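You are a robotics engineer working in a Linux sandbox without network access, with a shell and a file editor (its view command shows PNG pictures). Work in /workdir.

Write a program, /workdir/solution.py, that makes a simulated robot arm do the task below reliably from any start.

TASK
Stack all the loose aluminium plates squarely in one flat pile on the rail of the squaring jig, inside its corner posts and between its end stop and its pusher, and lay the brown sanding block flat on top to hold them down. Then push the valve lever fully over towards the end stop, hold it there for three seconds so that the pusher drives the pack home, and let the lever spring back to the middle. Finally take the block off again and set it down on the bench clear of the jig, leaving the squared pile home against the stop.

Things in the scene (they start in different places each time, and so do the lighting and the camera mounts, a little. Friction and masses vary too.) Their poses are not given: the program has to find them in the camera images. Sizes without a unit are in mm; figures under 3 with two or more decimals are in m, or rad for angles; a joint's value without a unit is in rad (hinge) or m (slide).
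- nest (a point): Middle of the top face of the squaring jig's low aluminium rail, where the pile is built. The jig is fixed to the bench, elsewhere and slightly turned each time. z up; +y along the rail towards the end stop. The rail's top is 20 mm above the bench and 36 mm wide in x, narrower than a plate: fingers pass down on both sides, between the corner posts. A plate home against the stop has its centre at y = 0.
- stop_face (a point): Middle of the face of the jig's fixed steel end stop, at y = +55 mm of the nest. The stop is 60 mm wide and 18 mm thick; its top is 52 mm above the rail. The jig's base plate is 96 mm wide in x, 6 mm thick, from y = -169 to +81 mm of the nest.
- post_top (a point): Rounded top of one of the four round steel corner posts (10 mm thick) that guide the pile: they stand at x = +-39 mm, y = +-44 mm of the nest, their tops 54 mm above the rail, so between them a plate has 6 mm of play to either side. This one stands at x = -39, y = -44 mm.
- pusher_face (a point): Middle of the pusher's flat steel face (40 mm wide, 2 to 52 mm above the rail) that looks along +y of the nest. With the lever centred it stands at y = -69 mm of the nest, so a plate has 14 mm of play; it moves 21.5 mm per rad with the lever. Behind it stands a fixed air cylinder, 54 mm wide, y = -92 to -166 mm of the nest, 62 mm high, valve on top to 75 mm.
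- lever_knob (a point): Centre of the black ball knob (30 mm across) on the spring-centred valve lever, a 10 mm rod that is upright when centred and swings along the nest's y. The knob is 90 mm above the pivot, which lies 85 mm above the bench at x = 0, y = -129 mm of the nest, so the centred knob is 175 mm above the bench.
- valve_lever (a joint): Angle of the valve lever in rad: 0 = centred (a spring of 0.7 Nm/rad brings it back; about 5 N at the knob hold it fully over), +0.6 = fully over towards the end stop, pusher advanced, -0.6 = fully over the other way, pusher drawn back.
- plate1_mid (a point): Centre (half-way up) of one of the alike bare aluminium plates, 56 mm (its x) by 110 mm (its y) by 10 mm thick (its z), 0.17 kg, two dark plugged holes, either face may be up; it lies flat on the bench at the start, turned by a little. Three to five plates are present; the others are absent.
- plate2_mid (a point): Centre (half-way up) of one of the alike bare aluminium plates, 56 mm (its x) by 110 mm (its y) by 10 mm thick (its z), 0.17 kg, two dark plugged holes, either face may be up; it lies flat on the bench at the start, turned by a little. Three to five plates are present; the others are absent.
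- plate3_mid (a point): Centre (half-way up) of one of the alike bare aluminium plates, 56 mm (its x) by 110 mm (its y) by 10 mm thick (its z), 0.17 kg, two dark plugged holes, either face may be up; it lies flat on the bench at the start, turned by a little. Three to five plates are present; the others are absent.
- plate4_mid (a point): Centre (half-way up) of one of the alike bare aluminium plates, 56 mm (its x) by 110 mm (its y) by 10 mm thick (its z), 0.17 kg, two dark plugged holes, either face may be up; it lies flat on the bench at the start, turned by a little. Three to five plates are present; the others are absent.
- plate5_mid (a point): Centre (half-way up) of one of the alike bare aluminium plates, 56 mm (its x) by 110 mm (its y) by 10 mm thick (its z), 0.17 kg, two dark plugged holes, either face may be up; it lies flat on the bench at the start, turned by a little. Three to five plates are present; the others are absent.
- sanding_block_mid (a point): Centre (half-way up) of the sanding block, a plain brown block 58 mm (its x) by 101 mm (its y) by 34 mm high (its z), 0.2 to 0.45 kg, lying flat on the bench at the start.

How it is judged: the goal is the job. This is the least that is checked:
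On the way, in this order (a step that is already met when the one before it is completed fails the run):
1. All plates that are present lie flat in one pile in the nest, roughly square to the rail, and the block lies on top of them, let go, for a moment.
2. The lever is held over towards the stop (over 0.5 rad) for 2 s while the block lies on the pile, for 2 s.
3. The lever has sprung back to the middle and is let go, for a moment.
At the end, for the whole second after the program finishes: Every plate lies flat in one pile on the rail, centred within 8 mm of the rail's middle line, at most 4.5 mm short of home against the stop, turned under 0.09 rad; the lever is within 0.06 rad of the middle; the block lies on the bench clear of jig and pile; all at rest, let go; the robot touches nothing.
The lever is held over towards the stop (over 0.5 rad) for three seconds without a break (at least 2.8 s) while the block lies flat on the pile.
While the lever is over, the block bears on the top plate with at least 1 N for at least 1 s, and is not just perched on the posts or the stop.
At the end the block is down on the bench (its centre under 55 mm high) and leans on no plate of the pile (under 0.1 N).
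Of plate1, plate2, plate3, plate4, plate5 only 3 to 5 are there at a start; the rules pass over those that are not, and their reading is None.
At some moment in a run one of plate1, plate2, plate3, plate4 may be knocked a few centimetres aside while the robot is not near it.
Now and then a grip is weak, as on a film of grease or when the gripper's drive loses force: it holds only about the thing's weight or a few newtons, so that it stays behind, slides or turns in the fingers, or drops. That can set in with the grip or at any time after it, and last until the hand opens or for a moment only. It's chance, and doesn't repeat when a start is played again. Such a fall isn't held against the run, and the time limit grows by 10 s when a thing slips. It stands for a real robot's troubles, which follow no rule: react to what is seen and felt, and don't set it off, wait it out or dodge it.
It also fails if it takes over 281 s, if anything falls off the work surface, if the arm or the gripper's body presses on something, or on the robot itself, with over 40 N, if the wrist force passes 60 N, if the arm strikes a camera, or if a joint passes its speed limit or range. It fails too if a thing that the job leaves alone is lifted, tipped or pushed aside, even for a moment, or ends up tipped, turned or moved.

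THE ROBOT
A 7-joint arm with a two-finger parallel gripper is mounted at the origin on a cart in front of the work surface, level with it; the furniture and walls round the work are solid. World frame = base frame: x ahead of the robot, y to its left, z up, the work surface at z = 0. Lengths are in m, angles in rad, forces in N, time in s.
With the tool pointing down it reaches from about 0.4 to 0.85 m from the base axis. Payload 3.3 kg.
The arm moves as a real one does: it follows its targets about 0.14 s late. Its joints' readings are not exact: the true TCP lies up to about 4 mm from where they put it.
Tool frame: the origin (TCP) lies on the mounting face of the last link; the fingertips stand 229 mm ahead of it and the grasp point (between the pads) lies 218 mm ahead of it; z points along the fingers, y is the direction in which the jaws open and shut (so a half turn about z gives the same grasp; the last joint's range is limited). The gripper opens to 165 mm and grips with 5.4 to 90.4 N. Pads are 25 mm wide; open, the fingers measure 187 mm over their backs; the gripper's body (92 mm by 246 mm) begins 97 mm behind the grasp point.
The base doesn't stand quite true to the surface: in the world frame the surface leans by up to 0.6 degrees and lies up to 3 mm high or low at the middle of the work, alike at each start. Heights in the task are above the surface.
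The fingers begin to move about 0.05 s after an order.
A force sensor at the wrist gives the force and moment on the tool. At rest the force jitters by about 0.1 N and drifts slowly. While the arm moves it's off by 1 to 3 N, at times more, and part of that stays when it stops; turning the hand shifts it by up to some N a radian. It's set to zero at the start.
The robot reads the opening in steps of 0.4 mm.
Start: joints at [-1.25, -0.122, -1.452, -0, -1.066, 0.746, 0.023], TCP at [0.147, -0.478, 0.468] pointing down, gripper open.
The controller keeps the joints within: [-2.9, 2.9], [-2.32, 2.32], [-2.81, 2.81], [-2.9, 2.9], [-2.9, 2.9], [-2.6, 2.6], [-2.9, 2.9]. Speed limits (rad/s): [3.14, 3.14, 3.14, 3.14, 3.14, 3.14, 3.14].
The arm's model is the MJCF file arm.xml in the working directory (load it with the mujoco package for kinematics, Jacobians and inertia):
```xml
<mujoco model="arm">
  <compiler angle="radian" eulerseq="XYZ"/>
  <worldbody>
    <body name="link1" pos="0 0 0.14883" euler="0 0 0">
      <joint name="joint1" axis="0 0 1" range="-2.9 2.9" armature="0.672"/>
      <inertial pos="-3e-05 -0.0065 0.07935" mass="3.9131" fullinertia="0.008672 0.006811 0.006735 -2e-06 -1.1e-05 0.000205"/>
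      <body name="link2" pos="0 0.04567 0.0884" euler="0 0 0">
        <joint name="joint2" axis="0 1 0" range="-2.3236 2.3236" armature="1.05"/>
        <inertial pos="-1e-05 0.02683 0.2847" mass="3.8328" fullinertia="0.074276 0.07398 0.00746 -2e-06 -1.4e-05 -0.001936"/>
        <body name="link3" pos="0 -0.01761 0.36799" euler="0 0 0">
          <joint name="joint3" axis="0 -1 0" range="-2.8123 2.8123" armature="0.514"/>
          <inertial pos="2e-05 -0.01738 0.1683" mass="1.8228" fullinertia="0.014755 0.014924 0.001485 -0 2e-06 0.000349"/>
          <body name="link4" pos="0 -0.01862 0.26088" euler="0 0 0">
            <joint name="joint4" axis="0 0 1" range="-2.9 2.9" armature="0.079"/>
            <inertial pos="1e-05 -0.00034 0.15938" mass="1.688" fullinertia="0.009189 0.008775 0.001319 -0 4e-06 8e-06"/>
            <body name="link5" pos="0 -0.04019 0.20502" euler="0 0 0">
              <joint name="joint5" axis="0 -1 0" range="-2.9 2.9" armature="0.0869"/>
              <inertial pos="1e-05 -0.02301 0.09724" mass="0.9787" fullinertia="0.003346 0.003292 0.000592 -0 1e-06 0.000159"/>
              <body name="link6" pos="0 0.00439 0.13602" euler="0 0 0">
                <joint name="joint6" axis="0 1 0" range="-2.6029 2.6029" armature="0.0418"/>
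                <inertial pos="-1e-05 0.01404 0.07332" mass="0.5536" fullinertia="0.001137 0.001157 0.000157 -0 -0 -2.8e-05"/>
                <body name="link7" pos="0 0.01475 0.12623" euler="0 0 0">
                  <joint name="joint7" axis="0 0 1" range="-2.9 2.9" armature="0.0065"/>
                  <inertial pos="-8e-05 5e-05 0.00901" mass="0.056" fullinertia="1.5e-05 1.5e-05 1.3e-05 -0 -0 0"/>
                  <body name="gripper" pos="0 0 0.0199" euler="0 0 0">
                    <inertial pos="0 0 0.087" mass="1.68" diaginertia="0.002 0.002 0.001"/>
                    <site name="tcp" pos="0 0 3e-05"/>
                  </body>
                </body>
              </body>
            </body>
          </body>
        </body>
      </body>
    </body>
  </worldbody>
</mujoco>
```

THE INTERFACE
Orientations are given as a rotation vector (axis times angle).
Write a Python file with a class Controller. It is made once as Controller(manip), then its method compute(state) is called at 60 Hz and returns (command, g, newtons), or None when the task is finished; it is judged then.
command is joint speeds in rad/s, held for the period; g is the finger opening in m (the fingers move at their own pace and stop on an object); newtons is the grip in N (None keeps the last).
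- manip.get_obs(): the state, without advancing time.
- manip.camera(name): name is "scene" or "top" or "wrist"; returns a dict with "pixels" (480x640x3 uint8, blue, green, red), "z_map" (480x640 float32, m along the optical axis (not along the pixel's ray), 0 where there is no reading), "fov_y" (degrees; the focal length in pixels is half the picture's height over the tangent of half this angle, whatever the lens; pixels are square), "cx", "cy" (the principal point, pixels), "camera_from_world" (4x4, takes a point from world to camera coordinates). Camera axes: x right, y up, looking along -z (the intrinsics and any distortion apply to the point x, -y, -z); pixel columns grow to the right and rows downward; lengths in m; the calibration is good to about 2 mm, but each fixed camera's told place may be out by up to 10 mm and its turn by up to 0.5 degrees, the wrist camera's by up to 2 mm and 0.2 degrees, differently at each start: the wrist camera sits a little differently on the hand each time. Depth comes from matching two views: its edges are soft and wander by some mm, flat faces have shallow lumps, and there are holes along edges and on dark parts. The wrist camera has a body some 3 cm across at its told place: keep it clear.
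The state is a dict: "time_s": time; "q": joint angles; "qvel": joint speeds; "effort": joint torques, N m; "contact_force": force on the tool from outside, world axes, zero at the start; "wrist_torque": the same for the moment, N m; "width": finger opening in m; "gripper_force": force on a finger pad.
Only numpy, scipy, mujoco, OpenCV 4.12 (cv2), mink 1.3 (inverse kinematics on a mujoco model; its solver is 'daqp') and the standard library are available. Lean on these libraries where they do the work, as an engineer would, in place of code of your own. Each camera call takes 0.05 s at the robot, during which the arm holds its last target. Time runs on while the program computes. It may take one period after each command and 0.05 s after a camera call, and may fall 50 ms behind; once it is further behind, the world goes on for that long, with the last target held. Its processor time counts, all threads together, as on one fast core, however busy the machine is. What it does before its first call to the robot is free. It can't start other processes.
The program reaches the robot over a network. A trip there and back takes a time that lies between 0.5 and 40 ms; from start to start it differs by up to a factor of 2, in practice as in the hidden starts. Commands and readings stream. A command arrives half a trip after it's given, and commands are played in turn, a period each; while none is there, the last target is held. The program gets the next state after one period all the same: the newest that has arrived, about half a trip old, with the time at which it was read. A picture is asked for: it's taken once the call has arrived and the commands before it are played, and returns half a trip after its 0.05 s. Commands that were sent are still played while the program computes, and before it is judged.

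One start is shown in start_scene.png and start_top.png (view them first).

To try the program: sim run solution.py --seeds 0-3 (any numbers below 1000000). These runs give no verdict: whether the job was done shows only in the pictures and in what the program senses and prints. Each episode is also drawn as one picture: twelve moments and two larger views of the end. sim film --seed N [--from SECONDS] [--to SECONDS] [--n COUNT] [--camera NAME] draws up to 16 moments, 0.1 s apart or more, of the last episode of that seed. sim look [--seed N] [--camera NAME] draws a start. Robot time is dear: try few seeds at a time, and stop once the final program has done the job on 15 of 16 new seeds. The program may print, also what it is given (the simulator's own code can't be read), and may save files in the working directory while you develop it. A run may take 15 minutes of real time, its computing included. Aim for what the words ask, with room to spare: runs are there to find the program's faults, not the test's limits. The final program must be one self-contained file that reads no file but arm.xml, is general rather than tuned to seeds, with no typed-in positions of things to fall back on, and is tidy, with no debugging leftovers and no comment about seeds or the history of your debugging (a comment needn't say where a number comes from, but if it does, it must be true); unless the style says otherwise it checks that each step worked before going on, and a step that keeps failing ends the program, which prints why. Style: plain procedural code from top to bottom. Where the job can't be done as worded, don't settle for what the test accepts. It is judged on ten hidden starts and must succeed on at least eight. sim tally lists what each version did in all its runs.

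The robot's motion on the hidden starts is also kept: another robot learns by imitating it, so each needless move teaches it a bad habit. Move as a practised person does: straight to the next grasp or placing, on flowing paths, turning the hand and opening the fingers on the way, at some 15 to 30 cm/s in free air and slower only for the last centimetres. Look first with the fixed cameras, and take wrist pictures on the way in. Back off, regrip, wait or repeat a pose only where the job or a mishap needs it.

```bash
cd /workdir; ls -la; cat arm.xml | head -5; sim --help; nproc; python -V
```

View /workdir/start_scene.png

View /workdir/start_top.png

```text
total 992
drwxr-xr-x  3 agent agent   4096 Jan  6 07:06 .
drwxr-xr-x 23 root  root    4096 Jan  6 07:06 ..
-rw-r--r--  1 agent agent   2411 Jan  1  1970 arm.xml
drwxr-xr-x  2 agent agent   4096 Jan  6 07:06 pics
-rw-r--r--  1 agent agent 532922 Jan  1  1970 start_scene.png
-rw-r--r--  1 agent agent 462544 Jan  1  1970 start_top.png
<mujoco model="arm">
  <compiler angle="radian" eulerseq="XYZ"/>
  <worldbody>
    <body name="link1" pos="0 0 0.14883" euler="0 0 0">
      <joint name="joint1" axis="0 0 1" range="-2.9 2.9" armature="0.672"/>
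usage: sim [-h] {run,look,film,tally} ...

positional arguments:
  {run,look,film,tally}

options:
  -h, --help            show this help message and exit
4
Python 3.13.15
```

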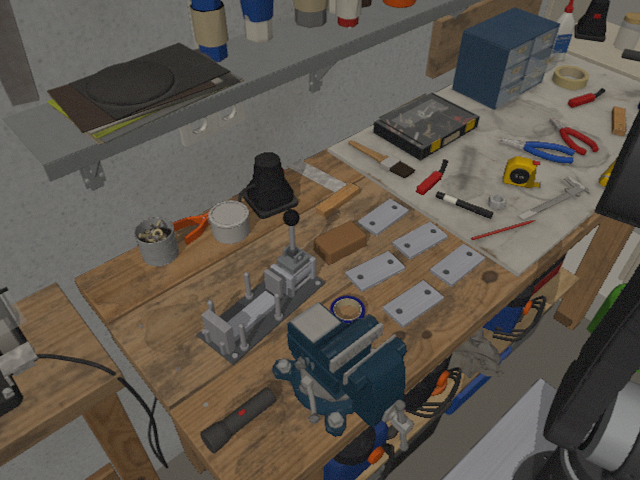

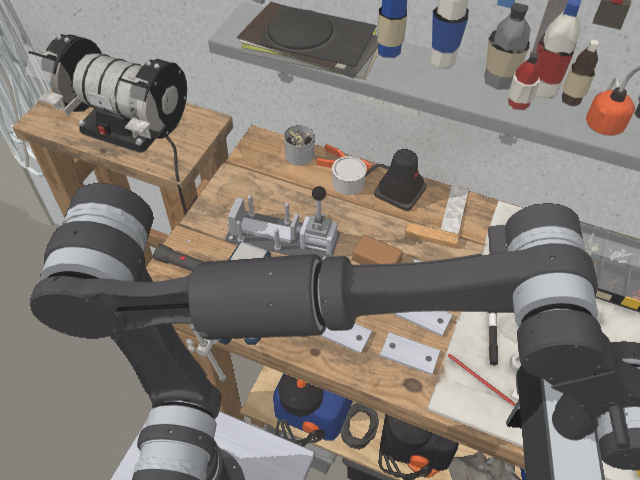

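```bash
cd /workdir; for c in run look film tally; do sim $c -h; done; ls pics; for s in 1 2 3 4 5 6; do sim look --seed $s --camera scene; done; sim tally
```

```text
usage: sim run [-h] [--seeds SEEDS] [--film] program

positional arguments:
  program

options:
  -h, --help     show this help message and exit
  --seeds SEEDS
  --film
usage: sim look [-h] [--seed SEED] [--camera CAMERA]

options:
  -h, --help       show this help message and exit
  --seed SEED
  --camera CAMERA
usage: sim film [-h] [--seed SEED] [--from START] [--to STOP] [--n N]
                [--camera CAMERA]

options:
  -h, --help       show this help message and exit
  --seed SEED
  --from START
  --to STOP
  --n N
  --camera CAMERA
usage: sim tally [-h] [program]

positional arguments:
  program

options:
  -h, --help  show this help message and exit
picture: /workdir/pics/look_1.png
picture: /workdir/pics/look_2.png
picture: /workdir/pics/look_3.png
picture: /workdir/pics/look_4.png
picture: /workdir/pics/look_5.png
picture: /workdir/pics/look_6.png
no runs yet
```

```bash
cd /workdir; python -c "
import cv2,numpy as np
I=[cv2.imread(f'pics/look_{i}.png') for i in range(1,7)]
print(I[0].shape)
cv2.imwrite('pics/m.png',np.vstack([np.hstack(I[i:i+2]) for i in (0,2,4)]))"
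```

View /workdir/pics/m.png

```text
(480, 640, 3)
```

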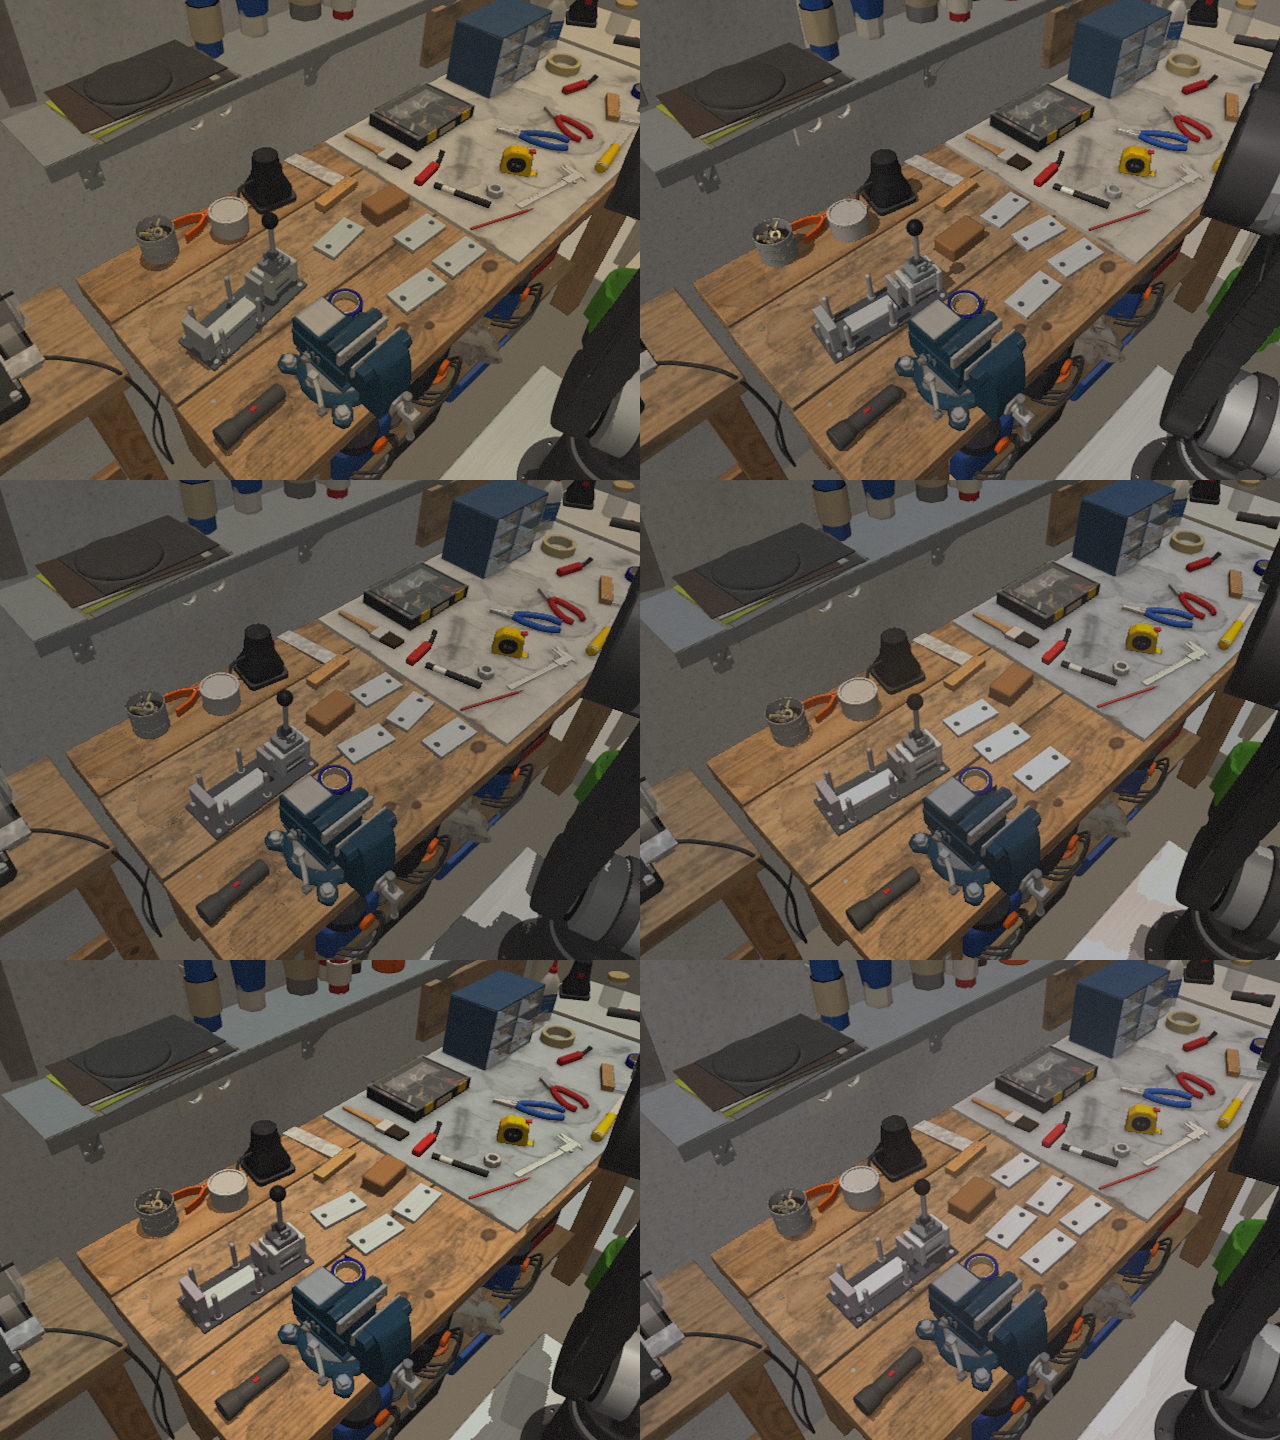

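```bash
cd /workdir; mkdir -p d; cat > probe.py <<'E'
import numpy as np,pickle,os,glob
class Controller:
    def __init__(s,m): s.m=m
    def compute(s,st):
        print(st)
        d={n:s.m.camera(n) for n in('scene','top','wrist')}; d['st']=st
        pickle.dump(d,open(f'/workdir/d/p{os.getpid()}_{int(abs(d["scene"]["camera_from_world"][0,3])*1e6)}.pkl','wb'))
        for n in('scene','top','wrist'):
            c=d[n];print(n,c.keys(),c['fov_y'],c['cx'],c['cy'],np.linalg.inv(c['camera_from_world']).round(4))
        return None
E
sim run probe.py --seeds 1-2; ls d
```

```text
seed 1: ran (1.47 s)
  peaks (forces smoothed over 0.04 s; joint_speed as a share of its limit): {'wrist_N': 0.11, 'joint_speed': 0.0}
  printed:
    {'time_s': 0.0, 'q': array([-1.24972161, -0.12014549, -1.45446369,  0.00173658, -1.06706602,
            0.74830522,  0.02460928]), 'qvel': array([-0.0020398 ,  0.00050104,  0.00202178,  0.00267484,  0.00133998,
            0.00219929,  0.00120657]), 'effort': array([ 1.92776866e+00, -2.21739342e+01,  2.65794694e+01, -1.02027992e+00,
            2.55296849e+00,  1.45405747e-02,  3.68697393e-02]), 'contact_force': array([0., 0., 0.]), 'wrist_torque': array([ 0.00262798, -0.0060127 ,  0.00177892]), 'gripper_force': 0.0, 'width': 0.165186}
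    scene dict_keys(['pixels', 'z_map', 'fov_y', 'cx', 'cy', 'camera_from_world']) 47.12922786894078 321.9982994313396 248.72029431961414 [[-6.843e-01  5.322e-01 -4.985e-01  4.680e-02]
     [-7.292e-01 -5.001e-01  4.671e-01  4.702e-01]
     [-7.000e-04  6.831e-01  7.303e-01  8.318e-01]
     [ 0.000e+00  0.000e+00  0.000e+00  1.000e+00]]
    top dict_keys(['pixels', 'z_map', 'fov_y', 'cx', 'cy', 'camera_from_world']) 40.79300615511303 312.4646234298157 247.33181487292015 [[ 0.3676  0.755  -0.543  -0.2147]
     [-0.9297  0.2835 -0.2352 -0.3071]
     [-0.0236  0.5913  0.8061  1.1629]
     [ 0.      0.      0.      1.    ]]
    wrist dict_keys(['pixels', 'z_map', 'fov_y', 'cx', 'cy', 'camera_from_world']) 60.87826533402973 326.7898784935526 238.67129903050963 [[-0.9561  0.2856  0.0651  0.1633]
     [-0.2929 -0.931  -0.2178 -0.5463]
     [-0.0016 -0.2273  0.9738  0.4449]
     [ 0.      0.      0.      1.    ]]
seed 2: ran (1.47 s)
  peaks (forces smoothed over 0.04 s; joint_speed as a share of its limit): {'wrist_N': 0.11, 'joint_speed': 0.0}
  printed:
    {'time_s': 0.0, 'q': array([-1.24971526, -0.12014533, -1.45446066,  0.00174083, -1.06707114,
            0.748309  ,  0.02461243]), 'qvel': array([ 0.001889  ,  0.00156225,  0.00074401, -0.00156513,  0.00101165,
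            0.00084217,  0.0003844 ]), 'effort': array([ 1.92158307e+00, -2.22111815e+01,  2.65188203e+01, -1.06902779e+00,
            2.52793803e+00,  1.70930713e-03, -6.38793700e-03]), 'contact_force': array([0., 0., 0.]), 'wrist_torque': array([ 0.00066185,  0.00345291, -0.00188058]), 'gripper_force': 0.0, 'width': 0.165186}
    scene dict_keys(['pixels', 'z_map', 'fov_y', 'cx', 'cy', 'camera_from_world']) 47.12922786894078 321.9982994313396 248.72029431961414 [[-0.6956  0.5294 -0.4857  0.023 ]
     [-0.7184 -0.5091  0.4739  0.4535]
     [ 0.0036  0.6786  0.7345  0.8378]
     [ 0.      0.      0.      1.    ]]
    top dict_keys(['pixels', 'z_map', 'fov_y', 'cx', 'cy', 'camera_from_world']) 40.79300615511303 312.4646234298157 247.33181487292015 [[ 0.363   0.7507 -0.552  -0.2246]
     [-0.9314  0.2766 -0.2364 -0.3166]
     [-0.0248  0.6     0.7996  1.1963]
     [ 0.      0.      0.      1.    ]]
    wrist dict_keys(['pixels', 'z_map', 'fov_y', 'cx', 'cy', 'camera_from_world']) 60.87826533402973 326.7898784935526 238.67129903050963 [[-0.9561  0.2856  0.0651  0.1633]
     [-0.2929 -0.931  -0.2178 -0.5463]
     [-0.0016 -0.2273  0.9738  0.4449]
     [ 0.      0.      0.      1.    ]]
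2 run
p988_375473.pkl
p989_338819.pkl
```

```bash
cd /workdir; cat > u.py <<'E'
import numpy as np,cv2,pickle,glob,mujoco
np.set_printoptions(precision=4,suppress=True,linewidth=150)
def cloud(c):
    f=240/np.tan(np.radians(c['fov_y'])/2); z=c['z_map']; v,u=np.mgrid[:480,:640]
    P=np.stack([(u-c['cx'])/f*z,-(v-c['cy'])/f*z,-z],-1); T=np.linalg.inv(c['camera_from_world'])
    return P@T[:3,:3].T+T[:3,3], z>0
def ortho(c,res=.001,x=(.25,.95),y=(-.45,.45),zr=(-.01,.09),k=3):
    P,ok=cloud(c); ok&=P[...,2]<.3;P=P[ok];C=c['pixels'][ok];o=np.argsort(P[:,2]);P=P[o];C=C[o]
    H,W=int((x[1]-x[0])/res),int((y[1]-y[0])/res)
    im=np.zeros((H,W,3),np.uint8);h=im.copy()
    col=cv2.applyColorMap(np.clip((P[:,2]-zr[0])/(zr[1]-zr[0])*255,0,255).astype(np.uint8)[:,None],cv2.COLORMAP_TURBO)[:,0]
    r=((x[1]-P[:,0])/res).astype(int);cc=((y[1]-P[:,1])/res).astype(int)
    m=(r>=0)&(r<H-k)&(cc>=0)&(cc<W-k)
    for a in range(k):
        for b in range(k): im[r[m]+a,cc[m]+b]=C[m];h[r[m]+a,cc[m]+b]=col[m]
    return im,h
M=mujoco.MjModel.from_xml_path('arm.xml');D=mujoco.MjData(M)
def fk(q):
    D.qpos[:]=q;mujoco.mj_kinematics(M,D);T=np.eye(4);T[:3,:3]=D.site_xmat[0].reshape(3,3);T[:3,3]=D.site_xpos[0];return T
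E
python -c "
from u import *
d=pickle.load(open(sorted(glob.glob('d/p*'))[0],'rb'))
cv2.imwrite('pics/m.png',np.vstack([np.hstack(ortho(d[n])) for n in('scene','top')]))
T=fk(d['st']['q']);print(T);print(np.linalg.inv(T)@np.linalg.inv(d['wrist']['camera_from_world']))
w=d['wrist'];cv2.imwrite('pics/w.png',np.hstack([w['pixels'],cv2.applyColorMap(np.clip(w['z_map']*400,0,255).astype(np.uint8),cv2.COLORMAP_TURBO)]))
"
```

View /workdir/pics/m.png

View /workdir/pics/w.png

```text
[[-0.2925  0.9563 -0.001   0.147 ]
 [ 0.9562  0.2925  0.0082 -0.4774]
 [ 0.0081  0.0015 -1.      0.4651]
 [ 0.      0.      0.      1.    ]]
[[-0.0004 -0.9756 -0.2194 -0.0708]
 [-1.      0.0004  0.     -0.0046]
 [ 0.0001  0.2194 -0.9756  0.0196]
 [ 0.      0.      0.      1.    ]]
```

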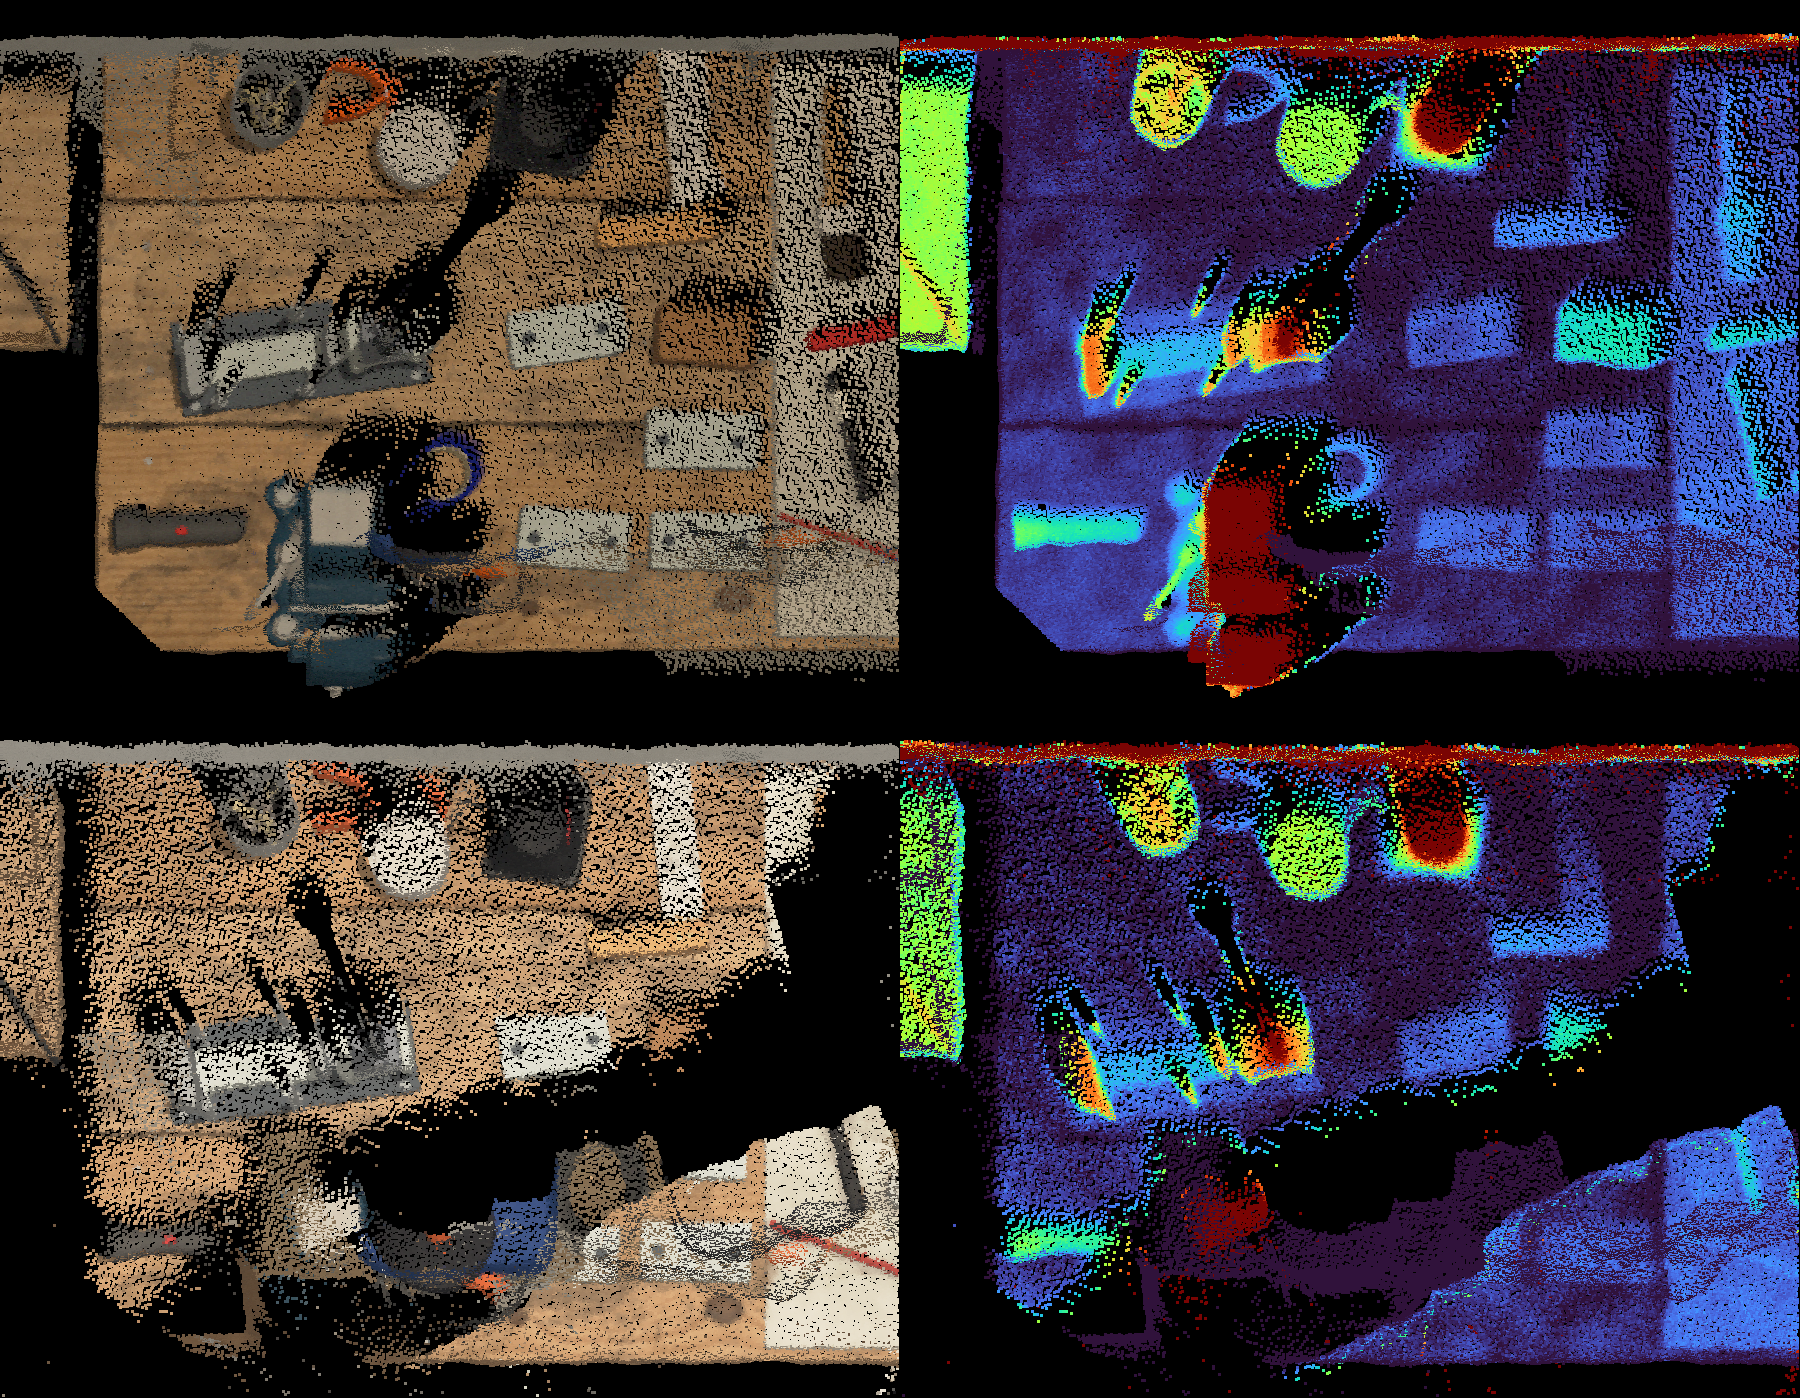

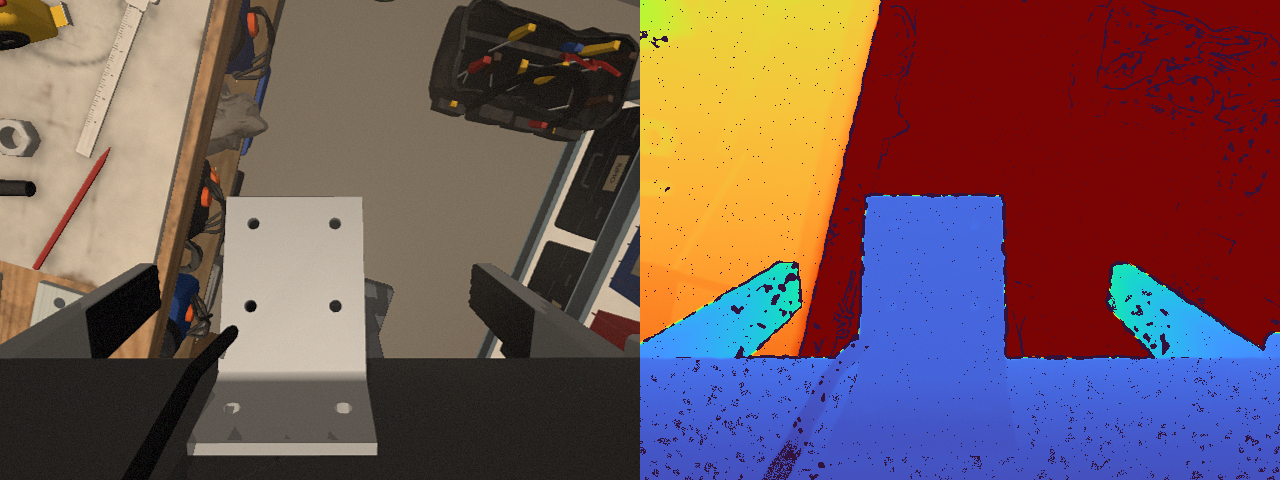

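```bash
cd /workdir; python -c "
from u import *
d=pickle.load(open(sorted(glob.glob('d/p*'))[0],'rb'))
for n in ('scene','top'):
  P,ok=cloud(d[n]);P=P[ok]
  for z in np.arange(.1,.6,.03):
    m=(P[:,2]>z)&(P[:,2]<z+.03)&(P[:,0]>.66)&(abs(P[:,1])<.3)
    if m.sum()>20:print(n,round(z,2),m.sum(),np.percentile(P[m,0],[.5,2]))
  for x in np.arange(.26,.52,.02):
    m=(P[:,0]>x)&(P[:,0]<x+.02)&(P[:,1]>-.05)&(P[:,1]<.25)&(P[:,2]<.3)
    if m.sum()>20:print(n,'vise',round(x,2),np.percentile(P[m,2],99))
P,ok=cloud(d['wrist']);T=np.linalg.inv(fk(d['st']['q']));P=P@T[:3,:3].T+T[:3,3]
for r,c in [(200,230),(200,358),(360,230),(360,360),(440,300),(365,100),(470,100),(270,150),(300,150),(270,480),(300,480),(340,95),(340,535)]:print(r,c,P[r,c])
w=d['wrist']['pixels'];cv2.imwrite('pics/w.png',cv2.resize(cv2.convertScaleAbs(w[240:380],alpha=2.5),None,fx=3,fy=3))
m=ok&(P[...,2]>.13)&(P[...,2]<.25);Q=P[m]
for z in np.arange(.13,.24,.005):
  for s in(1,-1):
    k=(Q[:,2]>z)&(Q[:,2]<z+.005)&(Q[:,1]*s>0)
    if k.sum()>5: print(round(z,3),s,np.percentile(Q[k,0],[2,98]),np.percentile(Q[k,1],[2,98]))
"
```

View /workdir/pics/w.png

```text
scene 0.1 3350 [0.8044 0.8108]
scene 0.13 3141 [0.9019 0.9033]
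scene 0.16 3143 [0.8949 0.8963]
scene 0.19 2049 [0.8839 0.8891]
scene 0.22 164 [0.8496 0.8523]
scene 0.25 37 [0.8071 0.8089]
scene 0.28 123 [0.7694 0.7697]
scene 0.31 2388 [0.7465 0.7473]
scene 0.34 11801 [0.7402 0.7439]
scene 0.37 13143 [0.7478 0.7508]
scene 0.4 4493 [0.8359 0.8381]
scene 0.43 3874 [0.8365 0.8399]
scene 0.46 2225 [0.8906 0.8918]
scene 0.49 651 [0.891  0.8929]
scene vise 0.26 0.14484065114181188
scene vise 0.28 0.15721406327917467
scene vise 0.3 0.1559484962615692
scene vise 0.32 0.14717170181354997
scene vise 0.34 0.1548433727608455
scene vise 0.36 0.1546612901041369
scene vise 0.38 0.13124403224243197
scene vise 0.4 0.11211992198516876
scene vise 0.42 0.11038010456441727
scene vise 0.44 0.11060246226378621
scene vise 0.46 0.10734843166880376
scene vise 0.48 0.06774053376205232
scene vise 0.5 0.027199332519991834
top 0.1 2817 [0.7927 0.7991]
top 0.13 2464 [0.8893 0.891 ]
top 0.16 1500 [0.8802 0.8821]
top 0.19 253 [0.852  0.8527]
top 0.22 21 [0.8199 0.8209]
top 0.28 142 [0.7554 0.7571]
top 0.31 1591 [0.7345 0.7358]
top 0.34 10660 [0.7313 0.735 ]
top 0.37 8572 [0.7389 0.7411]
top 0.4 2616 [0.7749 0.7776]
top 0.43 2670 [0.7826 0.7875]
top 0.46 1326 [0.8265 0.8288]
top 0.49 112 [0.838 0.84 ]
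top vise 0.26 0.23889829026716722
top vise 0.28 0.017103343783315732
top vise 0.3 0.01950098950402297
top vise 0.32 0.18029917394561698
top vise 0.34 0.16158345459716492
top vise 0.36 0.12508473567490358
top vise 0.38 0.13125321916404897
top vise 0.4 0.1293636312611378
top vise 0.42 0.11448597453211448
top vise 0.44 0.1123397896709827
top vise 0.46 0.09175245159015985
top vise 0.48 0.027980947756556202
top vise 0.5 0.029919371242835172
200 230 [-0.0606  0.0144  0.0997]
200 358 [-0.0604 -0.0109  0.1011]
360 230 [-0.0334  0.0128  0.0865]
360 360 [-0.0328 -0.0107  0.0876]
440 300 [-0.0299 -0.0008  0.0703]
365 100 [-0.026   0.0431  0.0977]
470 100 [-0.026   0.0276  0.0691]
270 150 [-0.0094  0.0857  0.2196]
300 150 [0.0049 0.0849 0.2145]
270 480 [-0.0099 -0.0823  0.2182]
300 480 [ 0.0034 -0.0808  0.211 ]
340 95 [0.0022 0.0852 0.1653]
340 535 [ 0.001  -0.0841  0.1631]
0.13 1 [-0.0574 -0.0082] [0.0185 0.0942]
0.13 -1 [-0.0169 -0.0083] [-0.094  -0.0177]
0.135 1 [-0.0564 -0.0058] [0.0245 0.0959]
0.135 -1 [-0.0124 -0.005 ] [-0.0926 -0.0473]
0.14 1 [-0.055  -0.0029] [0.0258 0.0958]
0.14 -1 [-0.0121 -0.0028] [-0.0965 -0.0667]
0.145 1 [-0.012  -0.0006] [0.0861 0.0975]
0.145 -1 [-0.0121 -0.0002] [-0.0925 -0.0783]
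0.15 1 [-0.0118  0.0019] [0.0856 0.0973]
0.15 -1 [-0.012   0.0018] [-0.095  -0.0823]
0.155 1 [-0.0119  0.0051] [0.0859 0.0966]
0.155 -1 [-0.0119  0.0046] [-0.0935 -0.082 ]
0.16 1 [-0.0117  0.0073] [0.0844 0.0962]
0.16 -1 [-0.0118  0.0077] [-0.0902 -0.0805]
0.165 1 [-0.0114  0.0092] [0.0836 0.0952]
0.165 -1 [-0.0118  0.0096] [-0.0928 -0.0798]
0.17 1 [-0.012   0.0104] [0.0838 0.0967]
0.17 -1 [-0.0122  0.0102] [-0.0921 -0.0798]
0.175 1 [-0.012   0.0117] [0.0835 0.0998]
0.175 -1 [-0.0121  0.0111] [-0.1016 -0.0797]
0.18 1 [-0.0119  0.0117] [0.0837 0.1075]
0.18 -1 [-0.0119  0.0105] [-0.0955 -0.0796]
0.185 1 [-0.0118  0.0121] [0.0837 0.1007]
0.185 -1 [-0.0115  0.0145] [-0.1039 -0.0796]
0.19 1 [-0.0117  0.016 ] [0.0836 0.0966]
0.19 -1 [-0.0117  0.0122] [-0.0919 -0.0796]
0.195 1 [-0.0117  0.0127] [0.0836 0.1174]
0.195 -1 [-0.0116  0.0119] [-0.0902 -0.0799]
0.2 1 [-0.0117  0.0146] [0.0835 0.1113]
0.2 -1 [-0.0116  0.0183] [-0.0925 -0.08  ]
0.205 1 [-0.0115  0.0151] [0.0837 0.1027]
0.205 -1 [-0.012   0.0168] [-0.095  -0.0799]
0.21 1 [-0.0117  0.0172] [0.0838 0.0995]
0.21 -1 [-0.0118  0.0124] [-0.0905 -0.0798]
0.215 1 [-0.0117  0.0143] [0.0837 0.0986]
0.215 -1 [-0.0116  0.014 ] [-0.0914 -0.08  ]
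0.22 1 [-0.0245  0.0263] [0.0486 0.1007]
0.22 -1 [-0.0114  0.0195] [-0.0978 -0.0243]
0.225 1 [-0.0323  0.0314] [0.045  0.1055]
0.225 -1 [-0.0206  0.0254] [-0.1036 -0.06  ]
0.23 1 [-0.0093  0.0332] [0.0875 0.1717]
0.23 -1 [-0.0079  0.0203] [-0.1062 -0.0829]
0.235 1 [-0.0082  0.0268] [0.09   0.1579]
0.235 -1 [-0.008   0.0449] [-0.1058 -0.0549]
```

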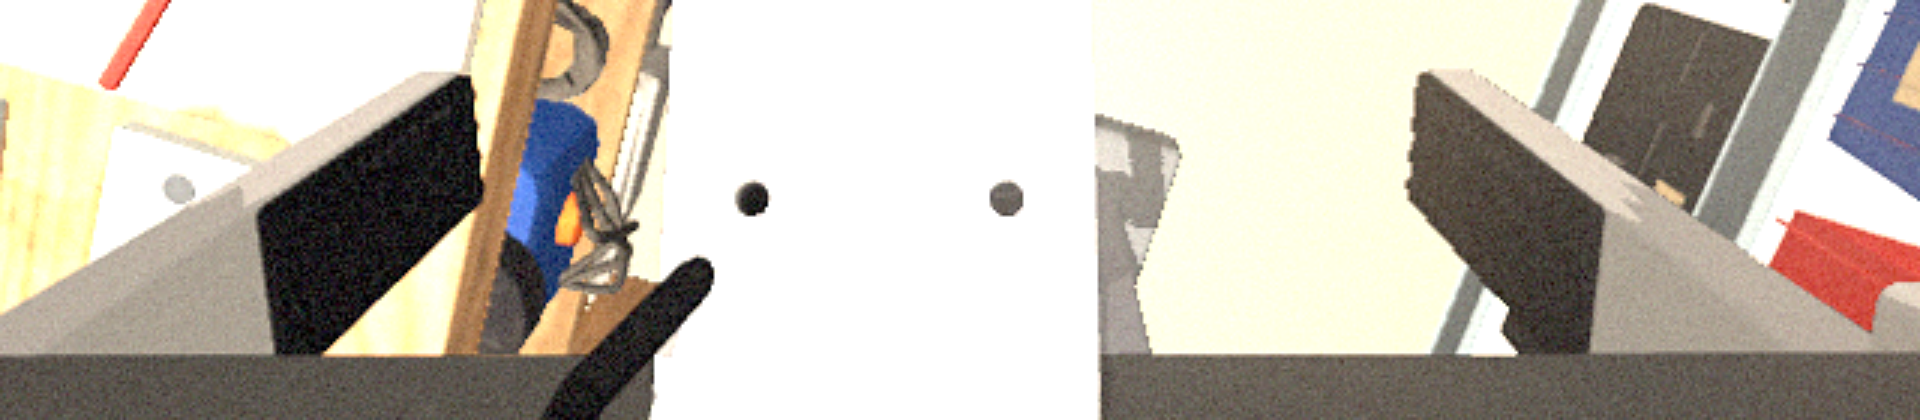

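```bash
cd /workdir; cat > probe2.py <<'E'
import numpy as np,pickle,mujoco,mink,time
from scipy.spatial.transform import Rotation as Rot
from collections import deque
DT=1/60
class Controller:
    def __init__(s,m):
        s.m=m;s.model=mujoco.MjModel.from_xml_path('arm.xml');s.cfg=mink.Configuration(s.model);s.gen=None;s.log=[];s.pics=[];s.g=.165;s.N=40
    def compute(s,st):
        s.st=st
        if s.gen is None:s.gen=s.run()
        r=next(s.gen,None)
        if r is None: pickle.dump((s.log,s.pics),open('/workdir/d/run2.pkl','wb'))
        return r
    def tick(s):
        s.hist.append(s.ref.copy());p=s.w@np.array(s.hist)
        R=Rot.from_euler('xz',[np.pi,p[3]]);t=p[:3]-R.apply([0,0,.229])
        s.task.set_target(mink.SE3.from_rotation_and_translation(mink.SO3.from_matrix(R.as_matrix()),t))
        v=mink.solve_ik(s.cfg,[s.task,s.post],DT,'daqp',1e-6);v=np.clip(v,-2.5,2.5);s.cfg.integrate_inplace(v,DT)
        s.log.append((s.st,s.cfg.q.copy(),p))
        return v,s.g,s.N
    def go(s,p,v=.25):
        p=np.array(p,float);a=s.ref.copy();n=int(max(np.linalg.norm((p-a)[:3])/v,abs(p[3]-a[3])/1.5)/DT)+1
        for i in range(n):
            s.ref=a+(p-a)*(i+1)/n;yield s.tick()
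    def wait(s,t):
        for i in range(int(t/DT)):yield s.tick()
    def pic(s,*names):
        for n in names:s.pics.append((n,s.m.camera(n),s.st,len(s.log)))
    def run(s):
        s.cfg.update(s.st['q']);s.task=mink.FrameTask('tcp','site',1,.5);s.post=mink.PostureTask(s.model,.01);s.post.set_target(s.st['q'])
        T=s.cfg.get_transform_frame_to_world('tcp','site').as_matrix()
        s.ref=np.r_[T[:3,3]+.229*T[:3,2],np.arctan2(T[1,0],T[0,0])-2*np.pi*0];s.w=np.hanning(26)[1:-1];s.w/=s.w.sum();s.hist=deque([s.ref]*24,24)
        Y=1.5*np.pi
        s.pic('scene','top');s.g=.075
        yield from s.go([.45,-.3,.16,Y]);yield from s.go([.48,-.24,.15,Y]);s.pic('wrist')
        yield from s.go([.51,-.12,.13,Y]);s.pic('wrist');yield from s.wait(1);s.pic('wrist','scene','top')
        yield from s.go([.51,-.12,.02,Y]);yield from s.wait(.6)
        while s.st['contact_force'][2]<8 and s.ref[2]>-.012:
            s.ref=s.ref-[0,0,.008*DT,0];yield s.tick()
        s.hist.extend([s.log[-1][2]]*24);s.ref=s.log[-1][2].copy();yield from s.wait(.6)
        yield from s.go([.51,-.12,.12,Y]);yield from s.go([.615,-.117,.11,Y+.14]);yield from s.wait(.7);s.pic('wrist')
        yield from s.go([.615,-.117,.03,Y+.14]);yield from s.go([.615,-.117,.005,Y+.14],.05);yield from s.wait(.6);s.pic('wrist');s.g=.04;yield from s.wait(.8);s.pic('wrist')
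        yield from s.go([.615,-.117,.06,Y+.14]);yield from s.go([.52,-.02,.13,Y+.14]);yield from s.go([.52,.09,.13,Y+.14]);s.pic('wrist')
        yield from s.wait(.8);s.pic('wrist','scene','top')
        yield from s.go([.53,.15,.13,Y+.14]);yield from s.go([.59,.185,.12,Y+.14]);yield from s.wait(.8);s.pic('wrist','scene','top')
E
sim run probe2.py --seeds 1
```

```text
seed 1: ran (18.47 s, 0.05 s of it while the program computed)
  peaks (forces smoothed over 0.04 s; joint_speed as a share of its limit): {'wrist_N': 11.04, 'joint_speed': 0.37}
seed 1 drawn, picture: /workdir/pics/film_3_1.png
1 run
```

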